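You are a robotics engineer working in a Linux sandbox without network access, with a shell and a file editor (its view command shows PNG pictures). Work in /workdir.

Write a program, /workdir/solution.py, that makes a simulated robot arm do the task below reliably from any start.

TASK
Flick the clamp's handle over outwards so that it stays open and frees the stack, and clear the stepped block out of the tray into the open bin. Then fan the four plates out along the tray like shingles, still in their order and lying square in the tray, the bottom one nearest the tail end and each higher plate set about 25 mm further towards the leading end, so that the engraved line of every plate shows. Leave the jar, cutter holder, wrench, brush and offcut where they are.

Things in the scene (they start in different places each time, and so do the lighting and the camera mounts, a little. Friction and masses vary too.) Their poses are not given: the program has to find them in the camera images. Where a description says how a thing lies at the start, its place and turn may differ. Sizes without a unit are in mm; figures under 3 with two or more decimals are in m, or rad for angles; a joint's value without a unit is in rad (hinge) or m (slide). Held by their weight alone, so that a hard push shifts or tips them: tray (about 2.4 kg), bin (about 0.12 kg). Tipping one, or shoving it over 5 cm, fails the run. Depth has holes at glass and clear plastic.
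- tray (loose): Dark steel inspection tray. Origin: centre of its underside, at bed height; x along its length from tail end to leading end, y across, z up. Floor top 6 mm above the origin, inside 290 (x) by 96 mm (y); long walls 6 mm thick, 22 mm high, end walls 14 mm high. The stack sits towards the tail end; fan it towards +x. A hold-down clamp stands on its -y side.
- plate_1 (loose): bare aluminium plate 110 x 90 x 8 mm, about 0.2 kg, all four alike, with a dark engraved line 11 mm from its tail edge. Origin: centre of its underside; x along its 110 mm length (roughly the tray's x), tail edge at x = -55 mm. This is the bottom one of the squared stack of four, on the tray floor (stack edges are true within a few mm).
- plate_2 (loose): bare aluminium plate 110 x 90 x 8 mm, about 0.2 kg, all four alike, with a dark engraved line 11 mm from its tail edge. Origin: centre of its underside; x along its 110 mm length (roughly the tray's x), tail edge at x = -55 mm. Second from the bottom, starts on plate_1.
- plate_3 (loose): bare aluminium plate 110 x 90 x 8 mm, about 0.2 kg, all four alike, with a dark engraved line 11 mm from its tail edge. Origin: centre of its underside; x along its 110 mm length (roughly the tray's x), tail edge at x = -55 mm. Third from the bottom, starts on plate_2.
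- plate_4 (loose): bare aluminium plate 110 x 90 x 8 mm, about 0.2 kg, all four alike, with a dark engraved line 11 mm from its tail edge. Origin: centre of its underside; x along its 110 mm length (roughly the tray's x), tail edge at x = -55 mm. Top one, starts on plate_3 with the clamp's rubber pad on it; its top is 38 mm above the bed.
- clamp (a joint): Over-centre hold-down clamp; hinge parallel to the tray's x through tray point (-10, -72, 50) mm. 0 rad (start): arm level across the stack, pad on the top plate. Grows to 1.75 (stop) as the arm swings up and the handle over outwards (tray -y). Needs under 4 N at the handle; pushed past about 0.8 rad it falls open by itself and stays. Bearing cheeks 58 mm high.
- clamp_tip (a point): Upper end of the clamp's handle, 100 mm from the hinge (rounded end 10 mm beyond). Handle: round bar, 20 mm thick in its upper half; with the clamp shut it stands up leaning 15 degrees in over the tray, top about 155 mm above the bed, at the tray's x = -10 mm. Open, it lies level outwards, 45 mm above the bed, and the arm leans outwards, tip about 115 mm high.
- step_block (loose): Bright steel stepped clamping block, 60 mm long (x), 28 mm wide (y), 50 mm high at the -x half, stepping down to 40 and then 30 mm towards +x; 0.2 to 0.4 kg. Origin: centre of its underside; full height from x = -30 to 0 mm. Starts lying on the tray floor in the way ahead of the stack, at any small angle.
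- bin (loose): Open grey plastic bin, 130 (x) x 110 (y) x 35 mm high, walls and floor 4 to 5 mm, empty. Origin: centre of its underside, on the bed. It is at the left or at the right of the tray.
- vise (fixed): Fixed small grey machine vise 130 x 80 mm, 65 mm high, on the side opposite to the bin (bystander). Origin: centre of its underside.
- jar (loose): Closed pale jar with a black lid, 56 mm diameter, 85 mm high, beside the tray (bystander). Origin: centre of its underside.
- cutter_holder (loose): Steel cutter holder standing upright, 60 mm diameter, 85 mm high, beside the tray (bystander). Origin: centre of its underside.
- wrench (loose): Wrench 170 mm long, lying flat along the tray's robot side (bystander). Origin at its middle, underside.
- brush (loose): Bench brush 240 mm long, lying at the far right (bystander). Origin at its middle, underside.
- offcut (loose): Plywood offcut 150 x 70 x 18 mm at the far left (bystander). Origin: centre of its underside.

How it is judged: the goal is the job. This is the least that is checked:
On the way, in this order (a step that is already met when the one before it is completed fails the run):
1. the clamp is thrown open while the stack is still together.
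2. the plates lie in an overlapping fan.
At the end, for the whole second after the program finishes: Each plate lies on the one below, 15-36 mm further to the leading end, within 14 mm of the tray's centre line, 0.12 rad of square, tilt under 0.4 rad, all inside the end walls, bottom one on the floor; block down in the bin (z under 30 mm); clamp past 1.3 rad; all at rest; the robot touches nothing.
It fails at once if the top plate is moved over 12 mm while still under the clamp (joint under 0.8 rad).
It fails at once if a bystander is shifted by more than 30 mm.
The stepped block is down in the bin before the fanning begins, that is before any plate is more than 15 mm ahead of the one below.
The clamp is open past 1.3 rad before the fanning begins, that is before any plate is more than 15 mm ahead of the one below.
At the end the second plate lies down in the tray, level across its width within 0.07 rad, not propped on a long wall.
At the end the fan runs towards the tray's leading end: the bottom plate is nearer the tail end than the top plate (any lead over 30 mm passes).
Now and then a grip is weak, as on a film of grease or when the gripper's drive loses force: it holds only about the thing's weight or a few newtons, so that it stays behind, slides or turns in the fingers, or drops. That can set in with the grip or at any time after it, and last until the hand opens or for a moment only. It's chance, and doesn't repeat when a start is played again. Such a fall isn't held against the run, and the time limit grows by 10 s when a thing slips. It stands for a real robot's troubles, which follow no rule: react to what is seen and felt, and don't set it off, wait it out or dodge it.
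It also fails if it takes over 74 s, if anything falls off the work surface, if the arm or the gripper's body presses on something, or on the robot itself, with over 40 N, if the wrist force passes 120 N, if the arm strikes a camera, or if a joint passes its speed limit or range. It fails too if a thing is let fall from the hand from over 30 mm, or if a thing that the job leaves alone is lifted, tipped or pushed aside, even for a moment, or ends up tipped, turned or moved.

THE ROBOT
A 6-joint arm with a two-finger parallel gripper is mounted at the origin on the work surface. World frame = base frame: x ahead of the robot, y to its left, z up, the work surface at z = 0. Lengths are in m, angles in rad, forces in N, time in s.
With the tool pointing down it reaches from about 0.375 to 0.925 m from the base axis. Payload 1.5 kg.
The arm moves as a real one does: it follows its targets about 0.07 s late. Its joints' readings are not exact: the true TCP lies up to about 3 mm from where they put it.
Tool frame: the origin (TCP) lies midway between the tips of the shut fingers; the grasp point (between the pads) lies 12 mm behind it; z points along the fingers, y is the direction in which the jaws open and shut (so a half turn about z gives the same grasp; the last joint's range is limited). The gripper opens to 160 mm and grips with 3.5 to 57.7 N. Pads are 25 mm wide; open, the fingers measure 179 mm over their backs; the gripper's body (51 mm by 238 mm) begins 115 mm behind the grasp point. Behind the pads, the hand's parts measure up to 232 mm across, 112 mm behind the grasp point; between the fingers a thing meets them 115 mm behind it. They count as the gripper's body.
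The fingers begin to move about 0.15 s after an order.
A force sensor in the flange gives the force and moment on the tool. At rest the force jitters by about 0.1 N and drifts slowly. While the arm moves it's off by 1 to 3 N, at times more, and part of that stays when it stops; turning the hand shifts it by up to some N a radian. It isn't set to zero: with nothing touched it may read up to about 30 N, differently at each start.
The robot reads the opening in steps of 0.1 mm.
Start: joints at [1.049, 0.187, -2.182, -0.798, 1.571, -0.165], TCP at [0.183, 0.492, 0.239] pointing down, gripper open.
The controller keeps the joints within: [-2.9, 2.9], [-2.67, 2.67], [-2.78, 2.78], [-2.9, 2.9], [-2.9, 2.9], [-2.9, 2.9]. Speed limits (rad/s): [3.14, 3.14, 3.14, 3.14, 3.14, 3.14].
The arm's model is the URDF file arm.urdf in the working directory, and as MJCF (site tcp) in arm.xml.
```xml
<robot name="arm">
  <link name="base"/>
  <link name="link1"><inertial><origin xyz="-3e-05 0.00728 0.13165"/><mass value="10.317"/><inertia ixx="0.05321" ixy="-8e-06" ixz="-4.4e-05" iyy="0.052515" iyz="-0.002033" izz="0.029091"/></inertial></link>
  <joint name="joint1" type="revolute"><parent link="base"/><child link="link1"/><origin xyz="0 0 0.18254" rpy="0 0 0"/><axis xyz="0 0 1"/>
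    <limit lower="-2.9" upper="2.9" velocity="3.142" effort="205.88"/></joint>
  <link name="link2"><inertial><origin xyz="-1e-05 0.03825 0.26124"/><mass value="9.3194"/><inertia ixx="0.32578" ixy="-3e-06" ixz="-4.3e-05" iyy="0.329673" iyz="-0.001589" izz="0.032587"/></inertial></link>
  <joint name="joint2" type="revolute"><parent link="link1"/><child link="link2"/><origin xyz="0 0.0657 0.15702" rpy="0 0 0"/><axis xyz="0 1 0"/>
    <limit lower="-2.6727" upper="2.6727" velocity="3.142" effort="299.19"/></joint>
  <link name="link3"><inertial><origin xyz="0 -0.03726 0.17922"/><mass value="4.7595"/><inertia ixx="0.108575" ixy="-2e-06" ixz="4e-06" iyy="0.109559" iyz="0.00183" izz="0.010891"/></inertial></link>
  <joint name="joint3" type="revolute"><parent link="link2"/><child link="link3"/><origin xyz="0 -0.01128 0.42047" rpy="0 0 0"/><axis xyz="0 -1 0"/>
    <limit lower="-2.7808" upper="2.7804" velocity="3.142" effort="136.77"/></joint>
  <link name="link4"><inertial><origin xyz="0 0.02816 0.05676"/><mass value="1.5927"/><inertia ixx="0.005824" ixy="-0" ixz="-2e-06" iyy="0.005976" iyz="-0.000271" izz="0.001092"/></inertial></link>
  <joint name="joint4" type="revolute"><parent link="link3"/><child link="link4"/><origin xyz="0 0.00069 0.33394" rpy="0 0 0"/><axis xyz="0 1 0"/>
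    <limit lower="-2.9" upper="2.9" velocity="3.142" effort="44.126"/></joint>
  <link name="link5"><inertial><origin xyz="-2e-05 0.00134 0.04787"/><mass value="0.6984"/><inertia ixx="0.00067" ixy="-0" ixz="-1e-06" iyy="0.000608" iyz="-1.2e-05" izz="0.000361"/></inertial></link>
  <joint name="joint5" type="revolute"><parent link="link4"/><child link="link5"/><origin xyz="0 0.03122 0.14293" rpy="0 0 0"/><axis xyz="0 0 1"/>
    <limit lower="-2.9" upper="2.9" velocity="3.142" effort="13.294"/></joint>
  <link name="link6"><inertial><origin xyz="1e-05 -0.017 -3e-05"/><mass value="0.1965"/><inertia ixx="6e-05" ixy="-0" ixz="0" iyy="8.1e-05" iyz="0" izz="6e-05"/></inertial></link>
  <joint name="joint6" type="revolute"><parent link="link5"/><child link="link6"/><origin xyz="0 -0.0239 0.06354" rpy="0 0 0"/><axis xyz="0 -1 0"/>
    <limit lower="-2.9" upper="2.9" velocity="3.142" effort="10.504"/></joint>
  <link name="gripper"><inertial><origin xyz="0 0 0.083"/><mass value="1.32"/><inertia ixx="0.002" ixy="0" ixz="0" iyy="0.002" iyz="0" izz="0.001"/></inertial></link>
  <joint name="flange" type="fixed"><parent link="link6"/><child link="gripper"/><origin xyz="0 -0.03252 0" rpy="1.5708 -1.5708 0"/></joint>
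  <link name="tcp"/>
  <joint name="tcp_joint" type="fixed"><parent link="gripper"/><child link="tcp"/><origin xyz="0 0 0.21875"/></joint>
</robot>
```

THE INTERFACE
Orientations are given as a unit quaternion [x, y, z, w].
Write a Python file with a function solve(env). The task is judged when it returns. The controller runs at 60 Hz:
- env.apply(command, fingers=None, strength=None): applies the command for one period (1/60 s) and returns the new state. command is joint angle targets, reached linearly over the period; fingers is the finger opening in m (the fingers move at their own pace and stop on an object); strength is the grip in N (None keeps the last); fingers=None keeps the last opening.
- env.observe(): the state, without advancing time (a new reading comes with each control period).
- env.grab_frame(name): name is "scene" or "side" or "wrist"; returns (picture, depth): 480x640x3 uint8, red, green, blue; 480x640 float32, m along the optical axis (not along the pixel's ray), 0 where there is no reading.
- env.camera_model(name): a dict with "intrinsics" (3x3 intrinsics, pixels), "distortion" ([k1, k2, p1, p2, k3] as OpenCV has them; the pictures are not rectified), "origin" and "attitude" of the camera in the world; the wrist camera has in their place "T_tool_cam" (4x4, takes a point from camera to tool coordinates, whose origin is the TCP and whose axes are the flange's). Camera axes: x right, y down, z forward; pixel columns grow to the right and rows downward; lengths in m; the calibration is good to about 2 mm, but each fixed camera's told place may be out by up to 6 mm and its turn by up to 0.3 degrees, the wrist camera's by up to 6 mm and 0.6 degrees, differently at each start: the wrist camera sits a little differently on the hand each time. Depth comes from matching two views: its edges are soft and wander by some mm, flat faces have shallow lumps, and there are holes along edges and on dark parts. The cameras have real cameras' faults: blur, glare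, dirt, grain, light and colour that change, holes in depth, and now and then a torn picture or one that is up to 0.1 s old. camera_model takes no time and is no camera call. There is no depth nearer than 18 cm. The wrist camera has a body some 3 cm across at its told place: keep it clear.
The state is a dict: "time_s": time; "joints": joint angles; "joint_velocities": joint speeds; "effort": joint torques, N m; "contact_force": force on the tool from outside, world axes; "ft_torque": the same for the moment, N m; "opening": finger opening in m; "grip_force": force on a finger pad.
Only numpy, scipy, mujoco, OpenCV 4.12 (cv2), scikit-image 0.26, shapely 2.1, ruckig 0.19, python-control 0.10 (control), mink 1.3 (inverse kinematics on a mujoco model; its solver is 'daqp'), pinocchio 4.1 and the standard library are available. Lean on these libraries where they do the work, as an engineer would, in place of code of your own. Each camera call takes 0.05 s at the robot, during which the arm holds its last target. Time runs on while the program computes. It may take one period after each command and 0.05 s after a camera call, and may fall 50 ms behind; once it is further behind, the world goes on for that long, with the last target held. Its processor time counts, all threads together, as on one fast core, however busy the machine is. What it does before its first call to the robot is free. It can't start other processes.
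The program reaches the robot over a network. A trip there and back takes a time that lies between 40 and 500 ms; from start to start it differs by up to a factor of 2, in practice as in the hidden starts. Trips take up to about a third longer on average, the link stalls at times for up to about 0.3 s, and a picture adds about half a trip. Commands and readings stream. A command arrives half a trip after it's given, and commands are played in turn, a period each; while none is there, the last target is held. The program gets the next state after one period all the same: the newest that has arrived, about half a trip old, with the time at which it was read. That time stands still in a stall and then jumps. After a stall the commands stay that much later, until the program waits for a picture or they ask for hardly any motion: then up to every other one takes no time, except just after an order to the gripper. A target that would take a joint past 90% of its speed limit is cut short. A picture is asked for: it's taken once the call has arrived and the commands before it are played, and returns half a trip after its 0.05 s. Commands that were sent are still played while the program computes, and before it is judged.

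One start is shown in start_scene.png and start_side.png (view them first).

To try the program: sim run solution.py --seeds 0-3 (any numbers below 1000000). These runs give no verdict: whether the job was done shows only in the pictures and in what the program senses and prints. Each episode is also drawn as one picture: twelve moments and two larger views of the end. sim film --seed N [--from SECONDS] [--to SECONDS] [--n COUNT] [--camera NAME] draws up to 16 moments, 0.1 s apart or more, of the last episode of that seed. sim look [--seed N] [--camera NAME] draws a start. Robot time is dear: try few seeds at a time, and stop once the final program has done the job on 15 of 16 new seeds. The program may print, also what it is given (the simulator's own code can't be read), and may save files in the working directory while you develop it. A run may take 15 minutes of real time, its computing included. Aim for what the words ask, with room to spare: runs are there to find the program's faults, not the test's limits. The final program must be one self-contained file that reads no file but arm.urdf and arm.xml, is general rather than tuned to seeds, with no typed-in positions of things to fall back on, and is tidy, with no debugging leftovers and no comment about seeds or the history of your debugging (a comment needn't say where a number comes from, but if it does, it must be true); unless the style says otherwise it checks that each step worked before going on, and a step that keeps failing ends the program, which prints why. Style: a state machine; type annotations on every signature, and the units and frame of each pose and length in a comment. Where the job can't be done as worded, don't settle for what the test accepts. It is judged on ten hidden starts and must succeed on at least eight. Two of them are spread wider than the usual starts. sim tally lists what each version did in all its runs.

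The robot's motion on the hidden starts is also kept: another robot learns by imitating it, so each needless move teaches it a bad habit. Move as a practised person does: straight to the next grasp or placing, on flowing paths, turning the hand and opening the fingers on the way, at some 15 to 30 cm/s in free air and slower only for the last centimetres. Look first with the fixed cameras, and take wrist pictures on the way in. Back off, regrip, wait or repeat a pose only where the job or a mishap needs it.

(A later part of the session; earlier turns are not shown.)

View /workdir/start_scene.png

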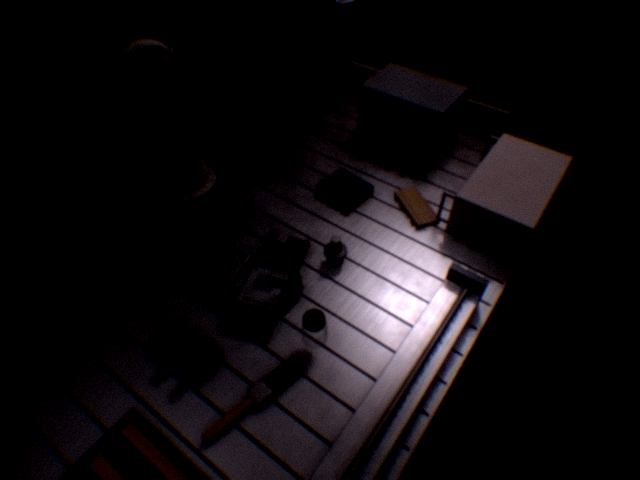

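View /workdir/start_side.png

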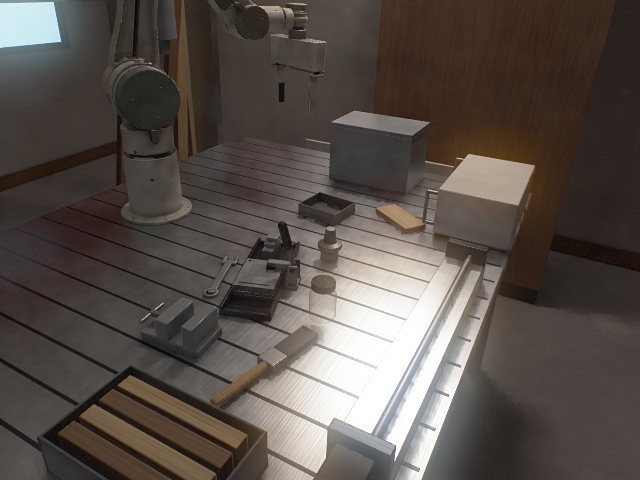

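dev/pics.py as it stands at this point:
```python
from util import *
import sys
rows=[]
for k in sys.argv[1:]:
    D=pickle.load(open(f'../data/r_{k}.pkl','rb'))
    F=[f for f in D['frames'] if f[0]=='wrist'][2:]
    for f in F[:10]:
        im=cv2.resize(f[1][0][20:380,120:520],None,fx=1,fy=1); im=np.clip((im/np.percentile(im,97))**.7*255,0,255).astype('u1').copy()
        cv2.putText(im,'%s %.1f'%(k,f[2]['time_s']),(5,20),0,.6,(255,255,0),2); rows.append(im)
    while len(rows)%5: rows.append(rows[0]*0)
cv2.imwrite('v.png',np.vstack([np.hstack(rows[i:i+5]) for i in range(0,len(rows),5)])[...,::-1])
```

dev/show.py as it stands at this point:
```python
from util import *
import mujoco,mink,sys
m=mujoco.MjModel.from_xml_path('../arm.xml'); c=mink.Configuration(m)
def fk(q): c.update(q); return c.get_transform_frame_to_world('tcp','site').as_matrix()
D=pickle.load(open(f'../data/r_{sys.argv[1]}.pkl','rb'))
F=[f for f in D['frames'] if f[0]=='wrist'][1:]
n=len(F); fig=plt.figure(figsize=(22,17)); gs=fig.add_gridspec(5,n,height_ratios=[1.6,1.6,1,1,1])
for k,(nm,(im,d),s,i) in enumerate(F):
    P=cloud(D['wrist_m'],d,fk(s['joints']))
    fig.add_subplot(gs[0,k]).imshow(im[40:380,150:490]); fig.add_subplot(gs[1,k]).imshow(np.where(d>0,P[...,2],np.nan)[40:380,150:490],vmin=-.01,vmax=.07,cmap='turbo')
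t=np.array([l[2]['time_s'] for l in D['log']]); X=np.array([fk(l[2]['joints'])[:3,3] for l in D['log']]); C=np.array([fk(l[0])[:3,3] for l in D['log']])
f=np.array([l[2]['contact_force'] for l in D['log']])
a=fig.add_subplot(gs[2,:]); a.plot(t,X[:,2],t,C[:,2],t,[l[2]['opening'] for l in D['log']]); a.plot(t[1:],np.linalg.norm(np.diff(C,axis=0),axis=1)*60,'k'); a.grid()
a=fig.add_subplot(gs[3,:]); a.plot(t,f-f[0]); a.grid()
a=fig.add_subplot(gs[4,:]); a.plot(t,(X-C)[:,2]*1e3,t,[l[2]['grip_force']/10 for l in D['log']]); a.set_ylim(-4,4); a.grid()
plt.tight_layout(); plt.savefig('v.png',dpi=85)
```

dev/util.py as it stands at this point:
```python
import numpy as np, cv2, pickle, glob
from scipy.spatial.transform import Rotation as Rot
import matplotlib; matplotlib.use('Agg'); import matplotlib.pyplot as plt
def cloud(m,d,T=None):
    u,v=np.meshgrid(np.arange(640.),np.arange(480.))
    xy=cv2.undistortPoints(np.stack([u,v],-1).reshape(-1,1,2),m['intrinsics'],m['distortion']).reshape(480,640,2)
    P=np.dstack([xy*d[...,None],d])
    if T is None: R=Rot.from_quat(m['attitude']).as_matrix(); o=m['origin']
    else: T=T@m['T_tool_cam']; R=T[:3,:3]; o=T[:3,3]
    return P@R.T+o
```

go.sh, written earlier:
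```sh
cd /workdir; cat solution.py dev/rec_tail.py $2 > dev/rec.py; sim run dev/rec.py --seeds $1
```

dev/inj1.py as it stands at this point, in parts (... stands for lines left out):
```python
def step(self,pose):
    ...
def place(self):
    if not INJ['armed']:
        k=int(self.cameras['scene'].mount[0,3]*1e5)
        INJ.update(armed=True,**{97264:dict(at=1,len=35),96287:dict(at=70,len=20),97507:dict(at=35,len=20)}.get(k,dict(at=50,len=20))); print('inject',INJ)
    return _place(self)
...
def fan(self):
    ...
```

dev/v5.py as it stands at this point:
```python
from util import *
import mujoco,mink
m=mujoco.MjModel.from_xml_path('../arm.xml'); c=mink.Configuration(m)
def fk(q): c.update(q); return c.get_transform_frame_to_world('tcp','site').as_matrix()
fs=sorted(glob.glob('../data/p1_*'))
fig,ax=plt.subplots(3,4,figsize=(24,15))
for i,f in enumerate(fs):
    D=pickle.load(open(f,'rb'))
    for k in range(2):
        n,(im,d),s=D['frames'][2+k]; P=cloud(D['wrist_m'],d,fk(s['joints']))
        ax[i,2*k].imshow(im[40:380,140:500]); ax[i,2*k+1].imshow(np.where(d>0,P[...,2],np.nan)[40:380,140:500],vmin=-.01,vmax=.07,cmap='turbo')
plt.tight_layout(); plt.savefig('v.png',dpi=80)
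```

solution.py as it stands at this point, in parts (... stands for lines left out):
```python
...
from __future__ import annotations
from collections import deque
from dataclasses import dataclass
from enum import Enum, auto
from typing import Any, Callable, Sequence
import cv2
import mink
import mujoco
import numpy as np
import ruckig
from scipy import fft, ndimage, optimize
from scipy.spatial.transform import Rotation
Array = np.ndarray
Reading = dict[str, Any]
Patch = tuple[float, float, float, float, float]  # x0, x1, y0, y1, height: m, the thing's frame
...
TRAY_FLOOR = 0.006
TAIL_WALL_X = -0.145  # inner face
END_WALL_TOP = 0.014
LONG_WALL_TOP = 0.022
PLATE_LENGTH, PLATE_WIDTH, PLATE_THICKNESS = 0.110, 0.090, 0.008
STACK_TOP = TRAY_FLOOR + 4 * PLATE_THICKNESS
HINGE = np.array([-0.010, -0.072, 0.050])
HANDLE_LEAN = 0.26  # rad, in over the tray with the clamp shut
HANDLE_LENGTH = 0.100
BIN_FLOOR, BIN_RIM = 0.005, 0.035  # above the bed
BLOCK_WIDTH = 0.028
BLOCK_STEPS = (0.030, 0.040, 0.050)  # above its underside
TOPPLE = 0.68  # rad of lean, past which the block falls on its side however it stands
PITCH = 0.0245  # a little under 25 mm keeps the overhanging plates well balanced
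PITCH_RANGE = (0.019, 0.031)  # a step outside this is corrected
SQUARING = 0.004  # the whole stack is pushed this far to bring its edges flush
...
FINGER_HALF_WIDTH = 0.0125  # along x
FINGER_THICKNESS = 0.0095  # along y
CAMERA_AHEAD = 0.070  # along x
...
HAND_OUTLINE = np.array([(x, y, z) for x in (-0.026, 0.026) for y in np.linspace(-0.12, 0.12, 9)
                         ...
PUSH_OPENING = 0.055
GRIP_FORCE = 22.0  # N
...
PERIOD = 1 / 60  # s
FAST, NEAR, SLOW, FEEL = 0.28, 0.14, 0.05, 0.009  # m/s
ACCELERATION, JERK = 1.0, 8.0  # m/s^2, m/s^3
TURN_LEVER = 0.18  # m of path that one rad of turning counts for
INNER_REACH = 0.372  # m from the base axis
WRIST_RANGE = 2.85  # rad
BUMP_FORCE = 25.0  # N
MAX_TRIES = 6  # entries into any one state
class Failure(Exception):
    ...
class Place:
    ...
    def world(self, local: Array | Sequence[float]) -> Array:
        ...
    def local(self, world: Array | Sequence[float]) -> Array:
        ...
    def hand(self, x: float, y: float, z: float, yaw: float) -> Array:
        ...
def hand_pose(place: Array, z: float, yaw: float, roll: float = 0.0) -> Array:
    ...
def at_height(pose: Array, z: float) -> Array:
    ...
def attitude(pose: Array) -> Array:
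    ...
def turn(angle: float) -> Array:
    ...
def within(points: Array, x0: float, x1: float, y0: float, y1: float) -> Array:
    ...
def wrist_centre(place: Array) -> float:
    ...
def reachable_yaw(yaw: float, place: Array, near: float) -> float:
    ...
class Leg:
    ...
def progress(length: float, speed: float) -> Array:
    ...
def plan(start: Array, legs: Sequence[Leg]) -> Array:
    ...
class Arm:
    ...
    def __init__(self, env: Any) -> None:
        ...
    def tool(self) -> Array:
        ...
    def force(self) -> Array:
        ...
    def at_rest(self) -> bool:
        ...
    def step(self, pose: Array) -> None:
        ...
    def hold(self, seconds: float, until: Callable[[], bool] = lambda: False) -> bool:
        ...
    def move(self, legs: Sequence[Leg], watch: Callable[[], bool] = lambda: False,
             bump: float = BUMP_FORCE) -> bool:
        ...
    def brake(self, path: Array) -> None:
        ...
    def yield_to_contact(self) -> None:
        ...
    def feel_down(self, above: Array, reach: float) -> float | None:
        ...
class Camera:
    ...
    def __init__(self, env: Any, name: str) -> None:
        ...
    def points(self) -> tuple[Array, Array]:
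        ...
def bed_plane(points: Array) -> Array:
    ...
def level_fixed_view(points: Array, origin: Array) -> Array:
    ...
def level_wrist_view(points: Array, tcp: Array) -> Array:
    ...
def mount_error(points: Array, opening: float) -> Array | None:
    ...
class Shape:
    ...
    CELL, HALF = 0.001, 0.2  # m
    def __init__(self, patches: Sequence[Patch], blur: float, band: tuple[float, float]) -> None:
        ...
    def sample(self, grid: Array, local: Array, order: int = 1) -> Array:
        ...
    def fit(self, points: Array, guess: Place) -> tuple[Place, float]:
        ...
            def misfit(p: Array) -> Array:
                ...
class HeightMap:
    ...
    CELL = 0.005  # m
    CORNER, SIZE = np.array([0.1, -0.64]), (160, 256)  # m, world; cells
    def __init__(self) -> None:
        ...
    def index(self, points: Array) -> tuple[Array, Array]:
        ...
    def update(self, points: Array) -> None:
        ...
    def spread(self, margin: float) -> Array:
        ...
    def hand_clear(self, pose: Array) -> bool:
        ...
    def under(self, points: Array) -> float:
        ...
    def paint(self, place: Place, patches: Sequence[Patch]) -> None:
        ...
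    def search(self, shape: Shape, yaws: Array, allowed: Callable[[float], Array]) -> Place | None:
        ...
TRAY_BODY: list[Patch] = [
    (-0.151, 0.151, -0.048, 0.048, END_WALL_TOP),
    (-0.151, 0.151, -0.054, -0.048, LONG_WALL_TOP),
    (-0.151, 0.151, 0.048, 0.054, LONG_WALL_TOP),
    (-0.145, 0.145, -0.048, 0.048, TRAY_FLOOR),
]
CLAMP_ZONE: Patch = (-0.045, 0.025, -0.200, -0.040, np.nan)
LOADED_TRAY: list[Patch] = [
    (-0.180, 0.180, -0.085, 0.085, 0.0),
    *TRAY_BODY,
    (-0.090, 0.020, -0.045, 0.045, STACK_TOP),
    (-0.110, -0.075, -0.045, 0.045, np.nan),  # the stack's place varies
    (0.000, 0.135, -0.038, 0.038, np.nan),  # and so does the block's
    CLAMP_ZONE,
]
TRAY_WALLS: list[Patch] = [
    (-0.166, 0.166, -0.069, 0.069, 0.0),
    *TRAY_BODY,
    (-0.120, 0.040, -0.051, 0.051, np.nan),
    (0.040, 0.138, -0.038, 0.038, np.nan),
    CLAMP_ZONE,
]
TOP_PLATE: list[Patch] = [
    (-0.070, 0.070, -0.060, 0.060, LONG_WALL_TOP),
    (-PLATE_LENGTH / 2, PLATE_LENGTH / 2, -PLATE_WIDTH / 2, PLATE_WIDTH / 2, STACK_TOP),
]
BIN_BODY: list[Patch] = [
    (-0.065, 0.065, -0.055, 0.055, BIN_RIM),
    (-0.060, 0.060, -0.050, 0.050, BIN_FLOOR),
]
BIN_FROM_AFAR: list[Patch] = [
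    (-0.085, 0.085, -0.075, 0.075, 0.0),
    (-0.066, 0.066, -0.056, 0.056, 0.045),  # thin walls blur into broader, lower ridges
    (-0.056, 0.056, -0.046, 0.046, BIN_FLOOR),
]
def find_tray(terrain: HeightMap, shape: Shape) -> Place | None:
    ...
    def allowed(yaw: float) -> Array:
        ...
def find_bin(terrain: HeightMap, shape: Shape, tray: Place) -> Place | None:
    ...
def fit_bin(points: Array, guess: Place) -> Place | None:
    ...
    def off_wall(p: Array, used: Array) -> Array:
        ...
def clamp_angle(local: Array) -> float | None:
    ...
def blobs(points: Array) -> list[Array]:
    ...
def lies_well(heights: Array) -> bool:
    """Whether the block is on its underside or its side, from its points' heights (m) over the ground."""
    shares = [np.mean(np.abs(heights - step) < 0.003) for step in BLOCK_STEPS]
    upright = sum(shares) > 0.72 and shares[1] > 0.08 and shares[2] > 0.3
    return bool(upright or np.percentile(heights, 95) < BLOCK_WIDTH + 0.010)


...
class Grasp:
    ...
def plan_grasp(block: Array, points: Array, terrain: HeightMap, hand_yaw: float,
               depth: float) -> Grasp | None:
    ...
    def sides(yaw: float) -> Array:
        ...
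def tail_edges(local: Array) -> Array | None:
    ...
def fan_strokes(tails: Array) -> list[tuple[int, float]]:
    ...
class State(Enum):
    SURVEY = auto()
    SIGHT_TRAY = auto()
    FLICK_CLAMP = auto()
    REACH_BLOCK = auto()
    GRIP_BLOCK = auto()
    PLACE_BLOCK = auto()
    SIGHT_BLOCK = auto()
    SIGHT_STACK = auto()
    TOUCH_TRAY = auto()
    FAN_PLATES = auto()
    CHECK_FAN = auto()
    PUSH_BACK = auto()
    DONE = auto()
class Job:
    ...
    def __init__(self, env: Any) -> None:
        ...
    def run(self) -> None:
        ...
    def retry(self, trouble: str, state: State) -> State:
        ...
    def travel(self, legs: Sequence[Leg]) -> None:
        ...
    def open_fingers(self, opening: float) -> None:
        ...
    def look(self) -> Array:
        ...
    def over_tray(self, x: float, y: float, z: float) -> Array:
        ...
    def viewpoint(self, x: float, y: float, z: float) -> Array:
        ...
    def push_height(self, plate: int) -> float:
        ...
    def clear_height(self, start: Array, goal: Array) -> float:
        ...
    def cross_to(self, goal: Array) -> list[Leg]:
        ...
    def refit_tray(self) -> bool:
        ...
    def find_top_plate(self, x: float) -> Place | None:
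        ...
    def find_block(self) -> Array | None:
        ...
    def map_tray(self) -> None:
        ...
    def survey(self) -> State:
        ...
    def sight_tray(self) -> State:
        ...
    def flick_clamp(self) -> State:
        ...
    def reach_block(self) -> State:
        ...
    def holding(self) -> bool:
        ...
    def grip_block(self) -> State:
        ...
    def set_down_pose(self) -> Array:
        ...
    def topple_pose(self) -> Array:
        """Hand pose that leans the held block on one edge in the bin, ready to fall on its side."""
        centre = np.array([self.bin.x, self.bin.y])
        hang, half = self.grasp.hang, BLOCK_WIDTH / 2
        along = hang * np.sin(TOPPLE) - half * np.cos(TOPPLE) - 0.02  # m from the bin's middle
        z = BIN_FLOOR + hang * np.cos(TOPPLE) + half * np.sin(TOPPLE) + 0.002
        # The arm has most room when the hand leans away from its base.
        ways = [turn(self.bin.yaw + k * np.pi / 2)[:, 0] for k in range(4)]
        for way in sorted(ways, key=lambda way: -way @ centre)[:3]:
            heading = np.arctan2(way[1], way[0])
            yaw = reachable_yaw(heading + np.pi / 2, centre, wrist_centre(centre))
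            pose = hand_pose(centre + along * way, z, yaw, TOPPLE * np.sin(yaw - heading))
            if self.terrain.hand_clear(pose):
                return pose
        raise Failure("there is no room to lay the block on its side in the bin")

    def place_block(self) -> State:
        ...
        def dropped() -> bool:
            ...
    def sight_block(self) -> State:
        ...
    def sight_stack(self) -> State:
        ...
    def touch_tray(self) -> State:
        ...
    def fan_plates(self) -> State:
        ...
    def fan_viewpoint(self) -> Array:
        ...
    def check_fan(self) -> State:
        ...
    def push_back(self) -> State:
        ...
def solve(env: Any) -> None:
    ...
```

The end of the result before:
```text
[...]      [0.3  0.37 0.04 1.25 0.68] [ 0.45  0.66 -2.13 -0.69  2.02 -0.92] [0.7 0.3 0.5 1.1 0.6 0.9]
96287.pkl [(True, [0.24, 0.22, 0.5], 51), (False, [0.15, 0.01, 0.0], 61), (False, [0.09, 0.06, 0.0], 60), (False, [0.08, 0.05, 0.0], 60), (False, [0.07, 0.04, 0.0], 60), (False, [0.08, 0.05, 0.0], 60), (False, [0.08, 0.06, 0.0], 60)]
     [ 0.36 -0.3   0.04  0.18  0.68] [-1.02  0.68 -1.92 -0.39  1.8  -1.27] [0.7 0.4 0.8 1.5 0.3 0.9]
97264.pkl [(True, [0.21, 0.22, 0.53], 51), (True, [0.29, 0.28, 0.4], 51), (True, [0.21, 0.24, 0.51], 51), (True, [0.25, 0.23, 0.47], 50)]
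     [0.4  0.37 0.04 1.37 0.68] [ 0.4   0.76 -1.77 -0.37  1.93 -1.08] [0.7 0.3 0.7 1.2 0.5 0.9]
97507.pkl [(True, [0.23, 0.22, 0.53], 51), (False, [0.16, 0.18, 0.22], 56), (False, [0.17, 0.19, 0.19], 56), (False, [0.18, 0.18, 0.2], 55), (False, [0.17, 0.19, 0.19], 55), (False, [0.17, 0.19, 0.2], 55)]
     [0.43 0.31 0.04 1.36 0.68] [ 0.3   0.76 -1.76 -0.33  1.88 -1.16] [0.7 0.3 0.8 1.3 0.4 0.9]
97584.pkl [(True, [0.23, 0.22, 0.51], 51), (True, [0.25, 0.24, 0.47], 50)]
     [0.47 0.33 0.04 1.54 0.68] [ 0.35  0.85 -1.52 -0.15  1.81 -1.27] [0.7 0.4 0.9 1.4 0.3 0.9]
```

```bash
cd /workdir; python - <<'E'
s=open('solution.py').read()
s=s.replace('shares[2] > 0.3','shares[2] > 0.15')
s=s.replace('''            yaw = reachable_yaw(heading + np.pi / 2, centre, wrist_centre(centre))
''','''            yaw = reachable_yaw(heading + np.pi / 2, centre, near)
''').replace('''        # The arm has most room when''','''        near = np.clip(self.arm.pose[3], wrist_centre(centre) - 1.0, wrist_centre(centre) + 1.0)
        # The arm has most room when''')
open('solution.py','w').write(s)
s=open('dev/inj1.py').read()
s=s[:s.index('_fan=')].replace('dict(at=50,len=20)','dict(at=30+k%70,len=12)')
open('dev/inj2.py','w').write(s)
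E
bash dev/go.sh 3,5,8,9,10,11 dev/inj2.py | cut -c1-170
```

```text
seed 3: ran (38.89 s, 1.04 s of it while the program computed)
  peaks (forces smoothed over 0.04 s; joint_speed as a share of its limit): {'wrist_N': 13.16, 'joint_speed': 0.45}
  printed:
      0.1 s  SURVEY
      0.1 s  SIGHT_TRAY
      3.8 s  FLICK_CLAMP
      6.6 s  REACH_BLOCK
      8.1 s  GRIP_BLOCK
      8.6 s  PLACE_BLOCK
    inject {'n': 0, 'armed': True, 'left': 0, 'done': False, 'at': 35, 'len': 20}
             the block slipped out of the fingers
     10.1 s  SIGHT_BLOCK
             the block is not to be seen
     11.4 s  SIGHT_BLOCK
             the block needs a closer look
     12.6 s  SIGHT_BLOCK
             the block is not in the bin
     14.0 s  REACH_BLOCK
     15.2 s  GRIP_BLOCK
     15.8 s  PLACE_BLOCK
     21.5 s  SIGHT_BLOCK
             the block does not lie down in the bin
     22.4 s  REACH_BLOCK
     23.6 s  GRIP_BLOCK
     24.0 s  PLACE_BLOCK
     28.2 s  SIGHT_BLOCK
     28.9 s  SIGHT_STACK
     31.4 s  TOUCH_TRAY
     33.2 s  FAN_PLATES
     37.1 s  CHECK_FAN
             steps [25.  25.9 23.7] mm, top plate 2.1 mm aside and 0.004 rad askew
    Done: the clamp is open, the block is in the bin and the plates are fanned.
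    data/r_97507.pkl {'grasp': {'pose': array([0.40666231, 0.32513992, 0.04059745, 1.4122947 , 0.        ]), 'width': np.float64(0.02754224362491693), 'opening': np.float
seed 5: ran (28.24 s, 0.58 s of it while the program computed)
  peaks (forces smoothed over 0.04 s; joint_speed as a share of its limit): {'wrist_N': 21.84, 'joint_speed': 0.62}
  printed:
      0.0 s  SURVEY
      0.0 s  SIGHT_TRAY
      3.2 s  FLICK_CLAMP
      6.0 s  REACH_BLOCK
      7.5 s  GRIP_BLOCK
      7.9 s  PLACE_BLOCK
    inject {'n': 0, 'armed': True, 'left': 0, 'done': False, 'at': 70, 'len': 20}
             the block slipped out of the fingers
     10.1 s  SIGHT_BLOCK
             the block is not in the bin
     11.2 s  REACH_BLOCK
     12.6 s  GRIP_BLOCK
     13.0 s  PLACE_BLOCK
     18.1 s  SIGHT_BLOCK
     19.0 s  SIGHT_STACK
     20.7 s  TOUCH_TRAY
     22.4 s  FAN_PLATES
     26.4 s  CHECK_FAN
             steps [25.1 25.1 24.9] mm, top plate 2.1 mm aside and -0.009 rad askew
    Done: the clamp is open, the block is in the bin and the plates are fanned.
    data/r_96287.pkl {'grasp': {'pose': array([ 0.42369746, -0.10976808,  0.03577185,  0.80664899,  0.        ]), 'width': np.float64(0.027747720743551113), 'opening': np
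seed 8: ran (42.22 s, 0.83 s of it while the program computed)
  peaks (forces smoothed over 0.04 s; joint_speed as a share of its limit): {'wrist_N': 15.98, 'joint_speed': 0.46}
  printed:
      0.0 s  SURVEY
      0.0 s  SIGHT_TRAY
      3.6 s  FLICK_CLAMP
      6.3 s  REACH_BLOCK
      7.9 s  GRIP_BLOCK
      8.3 s  PLACE_BLOCK
    inject {'n': 0, 'armed': True, 'left': 0, 'done': False, 'at': 34, 'len': 12}
             the block slipped out of the fingers
      9.6 s  SIGHT_BLOCK
             the block needs a closer look
     10.4 s  SIGHT_BLOCK
             the block is not in the bin
     11.7 s  REACH_BLOCK
     13.1 s  GRIP_BLOCK
     13.4 s  PLACE_BLOCK
     19.5 s  SIGHT_BLOCK
             the block does not lie down in the bin
     20.4 s  REACH_BLOCK
     21.6 s  GRIP_BLOCK
     22.2 s  PLACE_BLOCK
     24.4 s  SIGHT_BLOCK
             the block does not lie down in the bin
     25.6 s  REACH_BLOCK
     26.8 s  GRIP_BLOCK
     27.2 s  PLACE_BLOCK
     32.1 s  SIGHT_BLOCK
     32.9 s  SIGHT_STACK
     34.7 s  TOUCH_TRAY
     36.4 s  FAN_PLATES
     40.4 s  CHECK_FAN
             steps [24.1 25.1 23.9] mm, top plate 0.2 mm aside and -0.001 rad askew
    Done: the clamp is open, the block is in the bin and the plates are fanned.
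    data/r_98984.pkl {'grasp': {'pose': array([ 0.47192815, -0.42589048,  0.03383121,  1.82581845,  0.        ]), 'width': np.float64(0.027666158032251587), 'opening': np
seed 9: ran (27.32 s, 0.84 s of it while the program computed)
  peaks (forces smoothed over 0.04 s; joint_speed as a share of its limit): {'wrist_N': 13.58, 'joint_speed': 0.57}
  printed:
      0.1 s  SURVEY
      0.1 s  SIGHT_TRAY
      3.8 s  FLICK_CLAMP
      6.5 s  REACH_BLOCK
      8.1 s  GRIP_BLOCK
      8.5 s  PLACE_BLOCK
    inject {'n': 0, 'armed': True, 'left': 0, 'done': False, 'at': 48, 'len': 12}
             the block slipped out of the fingers
     10.1 s  SIGHT_BLOCK
             the block is not in the bin
     11.3 s  REACH_BLOCK
     13.0 s  GRIP_BLOCK
     13.5 s  PLACE_BLOCK
     15.9 s  SIGHT_BLOCK
     17.2 s  SIGHT_STACK
     19.7 s  TOUCH_TRAY
     21.7 s  FAN_PLATES
     25.6 s  CHECK_FAN
             steps [24.1 24.1 24.8] mm, top plate 0.9 mm aside and 0.004 rad askew
    Done: the clamp is open, the block is in the bin and the plates are fanned.
    data/r_96408.pkl {'grasp': {'pose': array([0.54166414, 0.24376223, 0.01024466, 0.8630126 , 0.        ]), 'width': np.float64(0.05794474960124013), 'opening': np.float
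seed 10: ran (12.56 s, 0.62 s of it while the program computed)
  peaks (forces smoothed over 0.04 s; joint_speed as a share of its limit): {'wrist_N': 47.36, 'joint_speed': 0.33}
  printed:
      0.1 s  SURVEY
      0.1 s  SIGHT_TRAY
      3.5 s  FLICK_CLAMP
      6.6 s  REACH_BLOCK
      8.1 s  GRIP_BLOCK
      8.5 s  PLACE_BLOCK
    inject {'n': 0, 'armed': True, 'left': 0, 'done': False, 'at': 99, 'len': 12}
             the block slipped out of the fingers
     11.0 s  SIGHT_BLOCK
    Stopped: the hand met resistance at [ 0.362 -0.247  0.055]
    data/r_95969.pkl {'grasp': {'pose': array([0.53429019, 0.11577395, 0.01857035, 1.91717921, 0.        ]), 'width': np.float64(0.026560908059197863), 'opening': np.floa
seed 11: ran (31.85 s, 0.82 s of it while the program computed)
  peaks (forces smoothed over 0.04 s; joint_speed as a share of its limit): {'wrist_N': 18.6, 'joint_speed': 0.54}
  printed:
      0.1 s  SURVEY
      0.1 s  SIGHT_TRAY
      3.6 s  FLICK_CLAMP
      6.6 s  REACH_BLOCK
      8.2 s  GRIP_BLOCK
      8.5 s  PLACE_BLOCK
    inject {'n': 0, 'armed': True, 'left': 0, 'done': False, 'at': 97, 'len': 12}
             the block slipped out of the fingers
     10.9 s  SIGHT_BLOCK
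             the block needs a closer look
     11.8 s  SIGHT_BLOCK
             the block is not in the bin
     12.8 s  REACH_BLOCK
     14.8 s  GRIP_BLOCK
     15.3 s  PLACE_BLOCK
     20.7 s  SIGHT_BLOCK
     21.6 s  SIGHT_STACK
     24.3 s  TOUCH_TRAY
     26.1 s  FAN_PLATES
     30.0 s  CHECK_FAN
             steps [24.4 25.6 23.4] mm, top plate 4.1 mm aside and 0.000 rad askew
    Done: the clamp is open, the block is in the bin and the plates are fanned.
    data/r_95127.pkl {'grasp': {'pose': array([ 0.38732819, -0.26264019,  0.02574383, -0.36468649,  0.        ]), 'width': np.float64(0.027041587943364906), 'opening': np
seed 3 drawn, picture: /workdir/pics/film_26_3.png
seed 5 drawn, picture: /workdir/pics/film_26_5.png
seed 8 drawn, picture: /workdir/pics/film_26_8.png
seed 9 drawn, picture: /workdir/pics/film_26_9.png
seed 10 drawn, picture: /workdir/pics/film_26_10.png
seed 11 drawn, picture: /workdir/pics/film_26_11.png
6 run
```

```bash
cd /workdir/dev; sed -i 's/\[2:\]/[3:]/; s/F\[:10\]/F[:5]/' pics.py; python pics.py 97507 96287 98984 96408 95127; cp v.png v1.png; python show.py 95969; sim film --seed 8 --from 17 --to 20 --n 12 --camera side
```

View /workdir/dev/v1.png

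View /workdir/dev/v.png

```text
picture: /workdir/dev/pics/part_0_8.png
```

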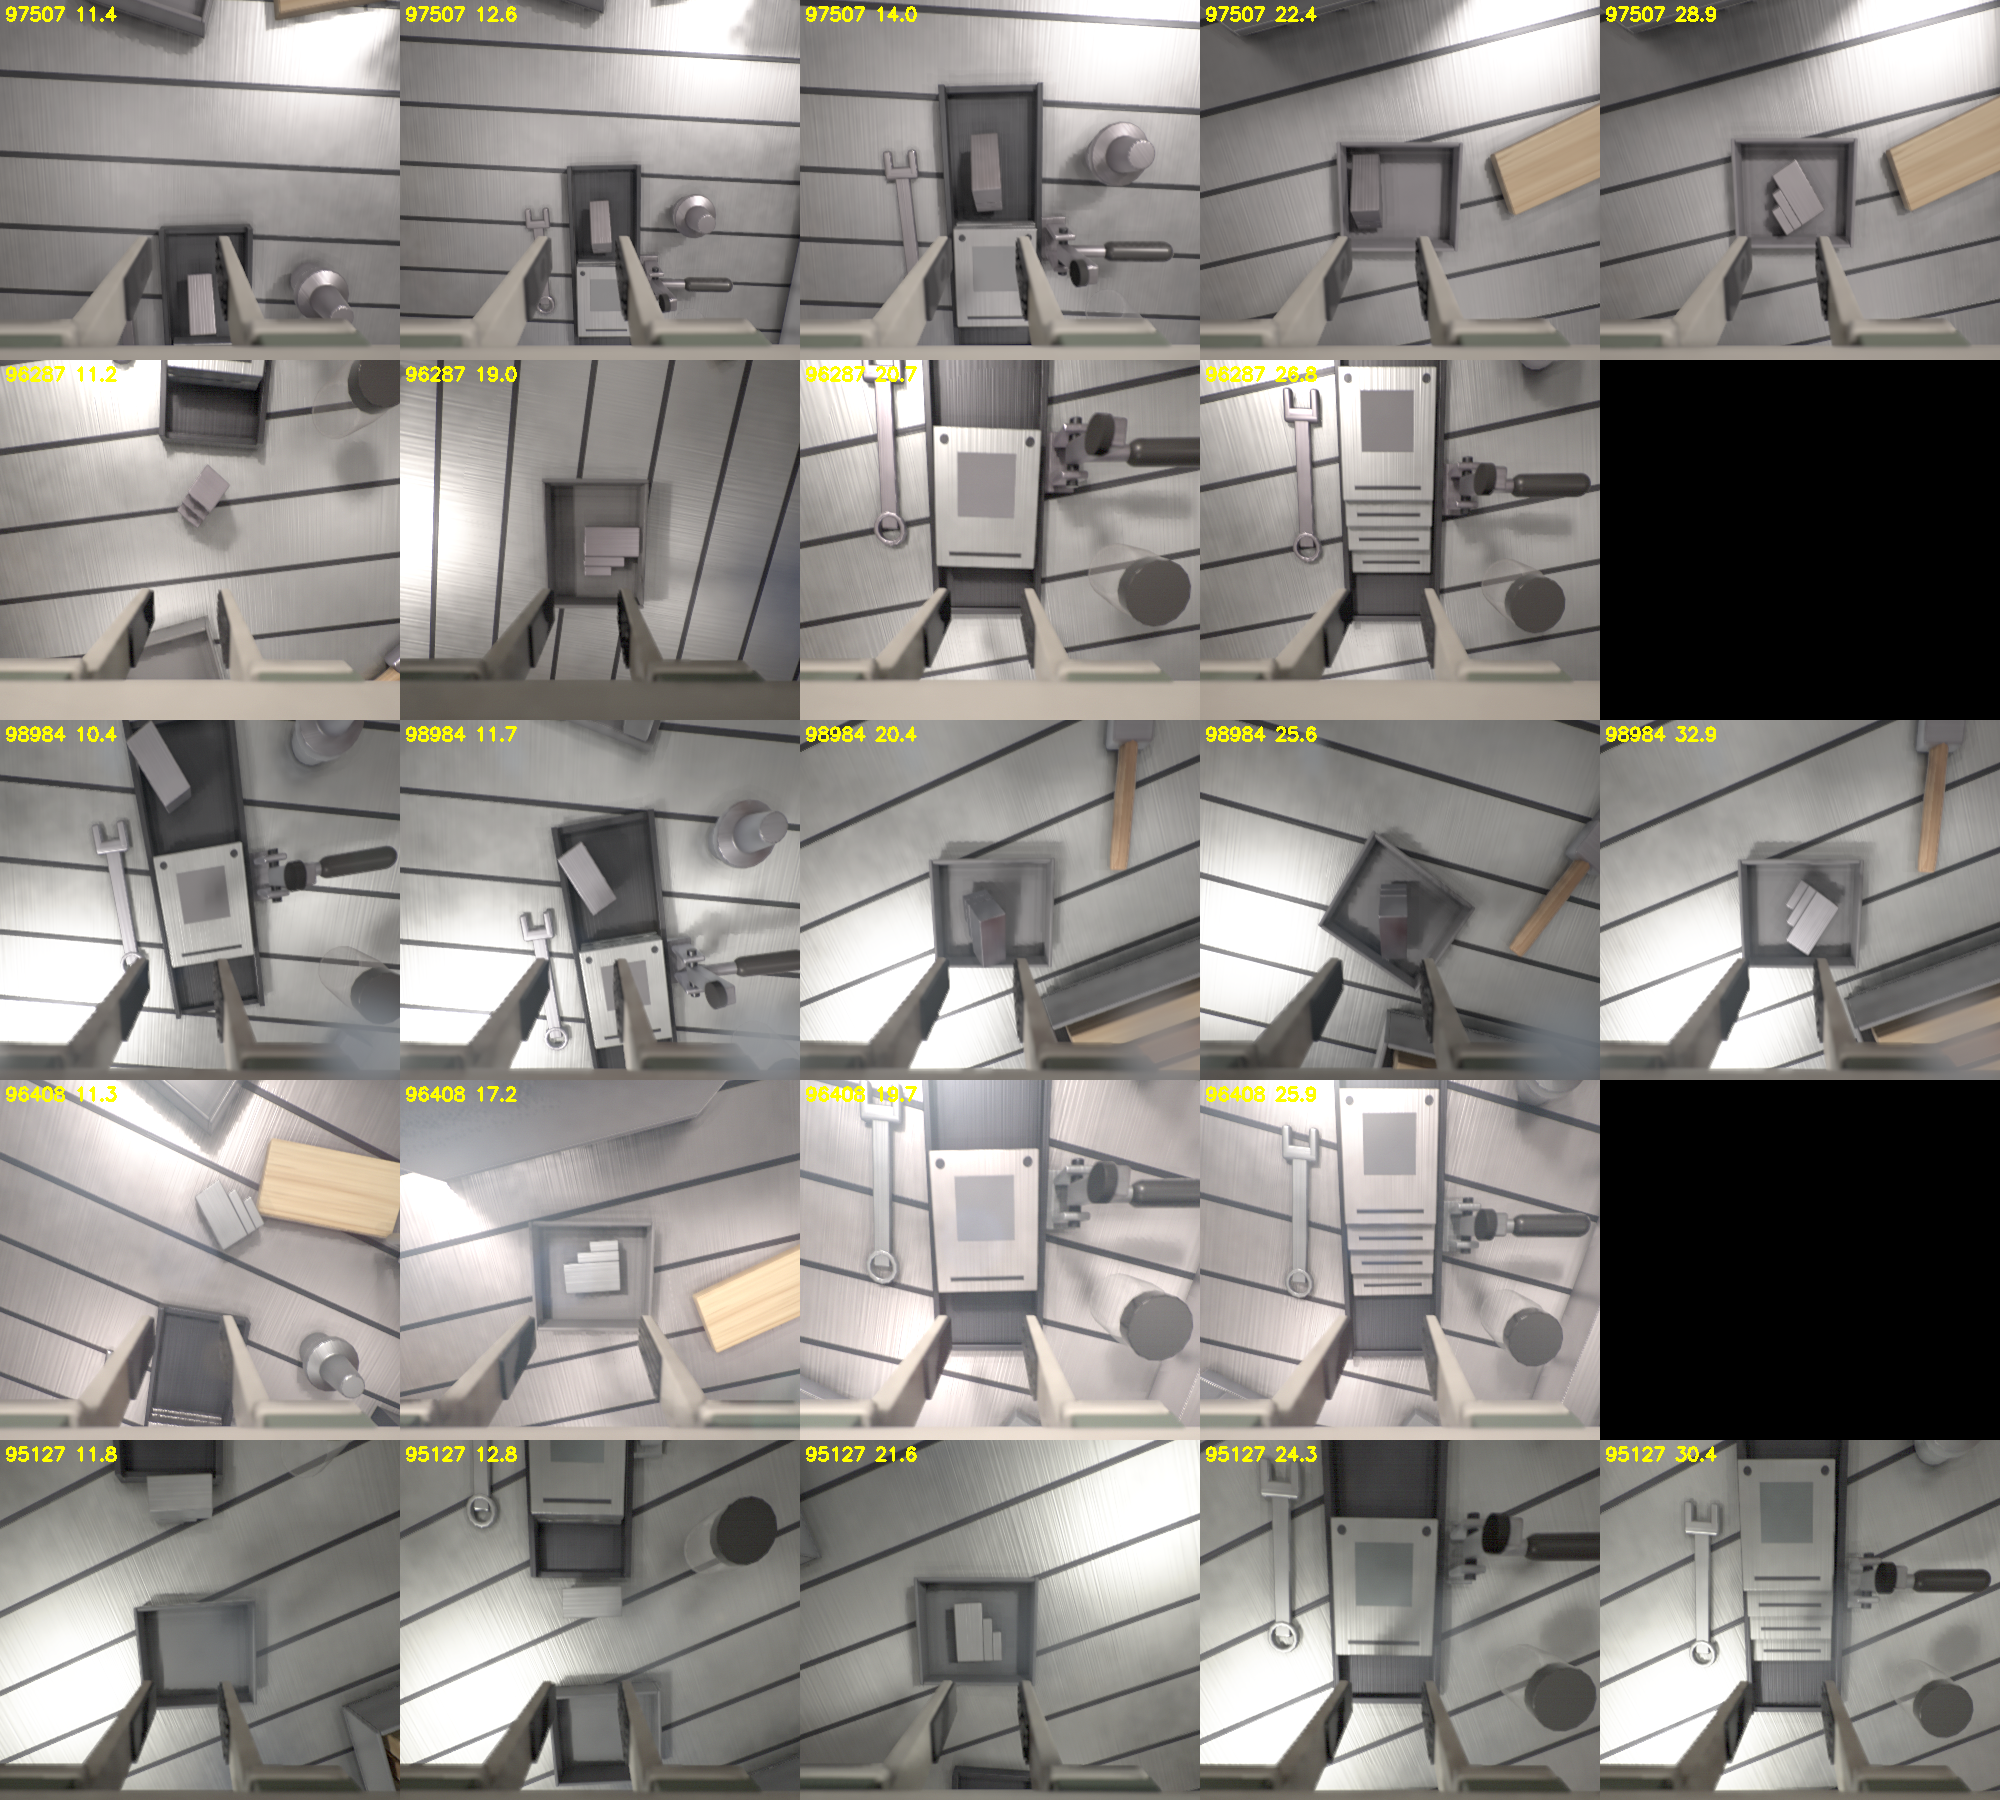

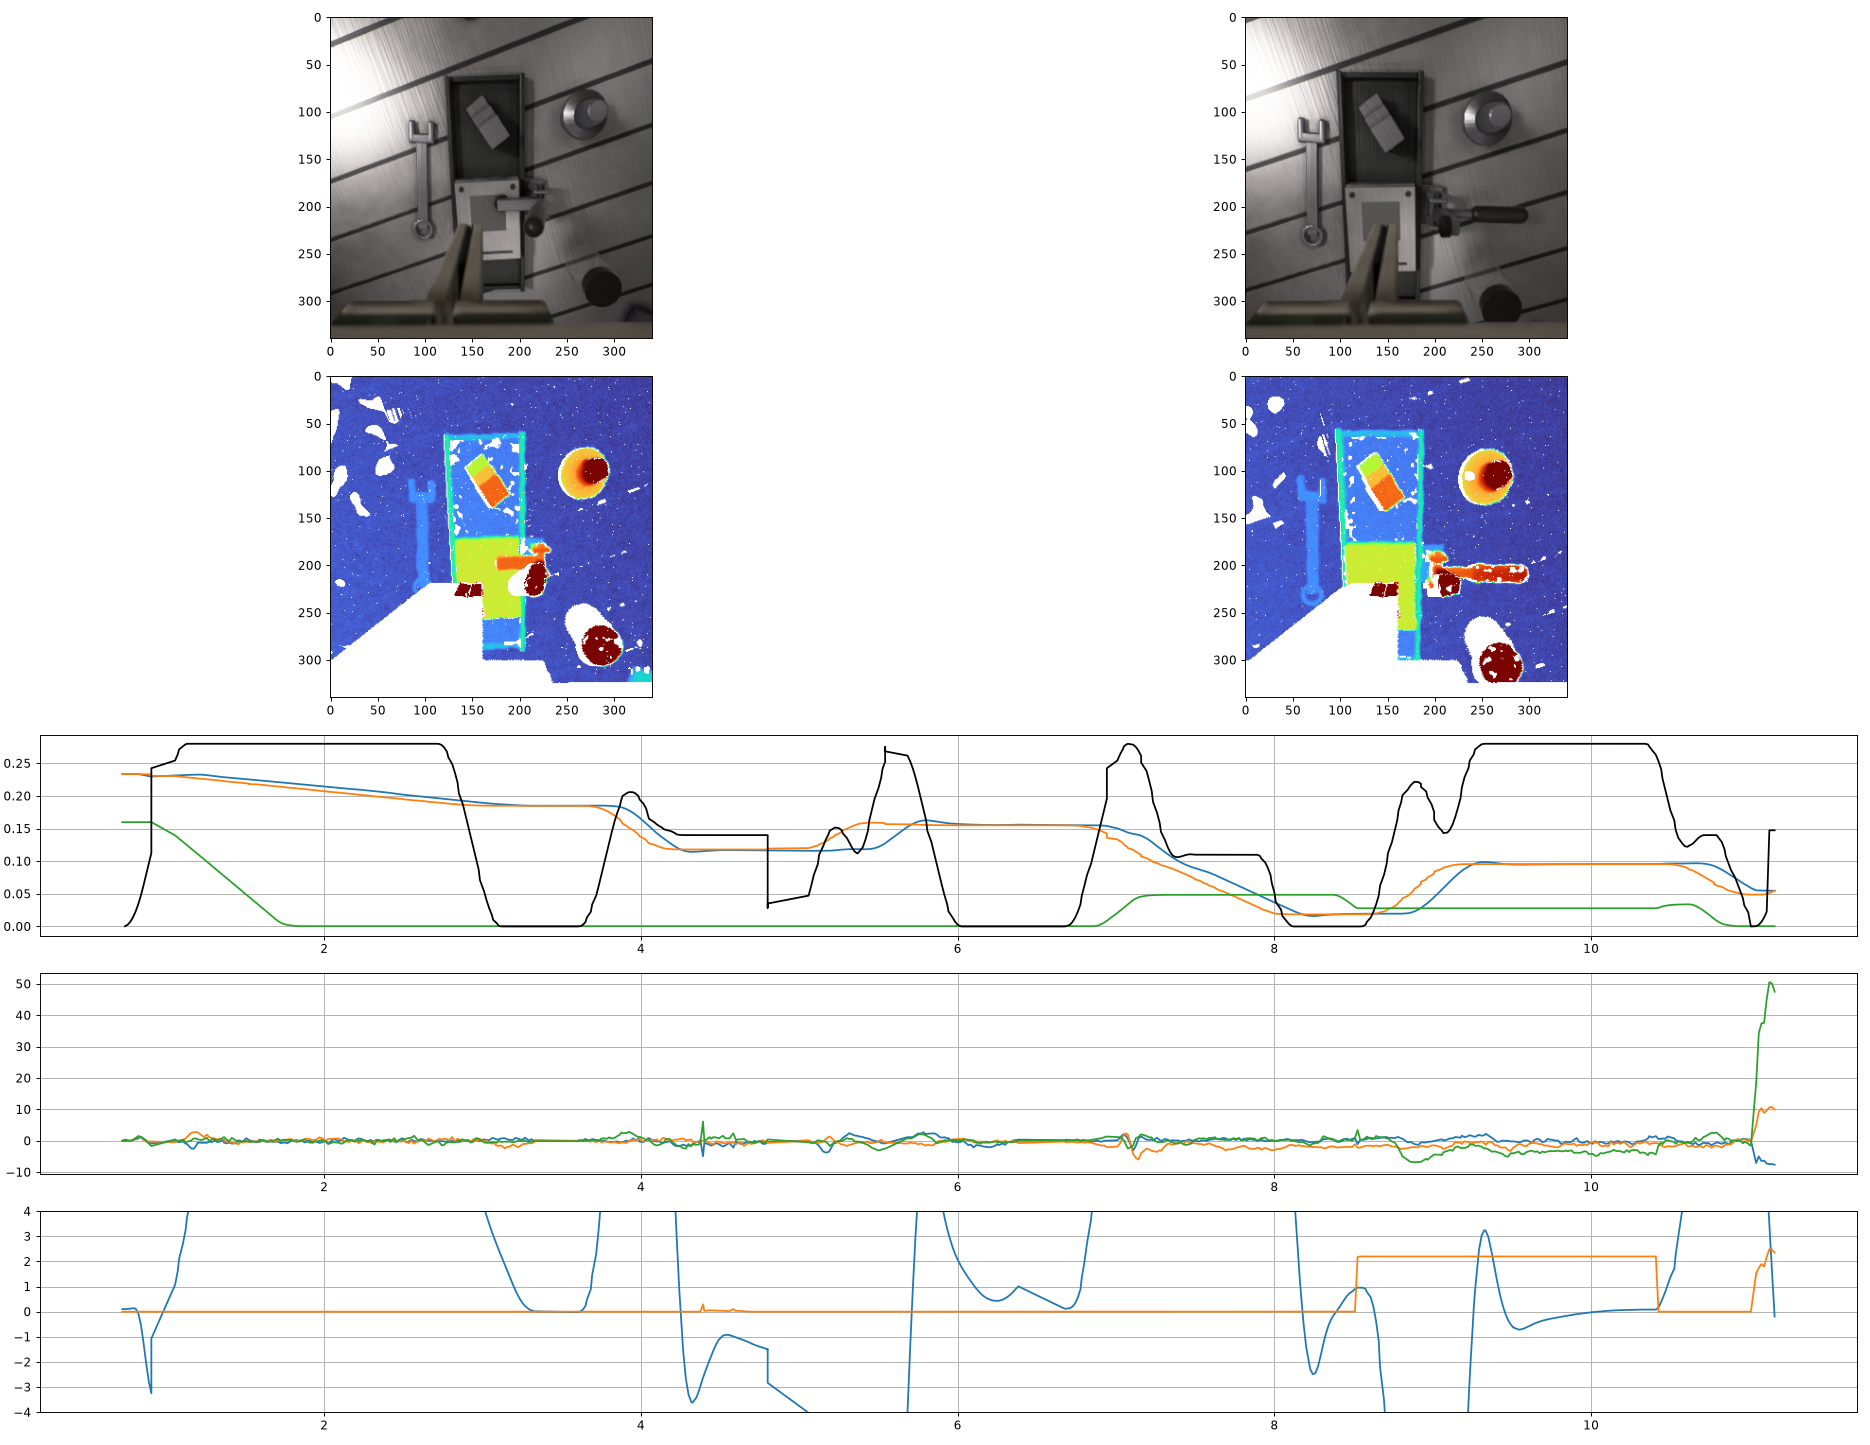

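```bash
cd /workdir/dev; cat > tr.py <<'E'
from util import *
import mujoco,mink,sys
m=mujoco.MjModel.from_xml_path('../arm.xml'); c=mink.Configuration(m)
def fk(q): c.update(q); return c.get_transform_frame_to_world('tcp','site').as_matrix()
A=sys.argv[1:]; n=len(A)//3; fig,ax=plt.subplots(2,n,figsize=(20,9),squeeze=False)
for i in range(n):
    D=pickle.load(open(f'../data/r_{A[3*i]}.pkl','rb')); f0=D['log'][0][2]['contact_force']
    L=[l for l in D['log'] if float(A[3*i+1])<l[2]['time_s']<float(A[3*i+2])]
    t=[l[2]['time_s'] for l in L]; T=np.array([fk(l[2]['joints']) for l in L])
    ax[0,i].plot(t,T[:,2,3],t,[l[2]['opening'] for l in L],t,np.arccos(-T[:,2,2])/10); ax[0,i].grid()
    ax[1,i].plot(t,[l[2]['contact_force']-f0 for l in L]); ax[1,i].plot(t,[l[2]['grip_force'] for l in L],'k'); ax[1,i].grid()
plt.tight_layout(); plt.savefig('v.png',dpi=80)
E
python tr.py 97507 15 22 97507 23.5 28.5 98984 13 20
```

View /workdir/dev/v.png

View /workdir/dev/pics/part_0_8.png

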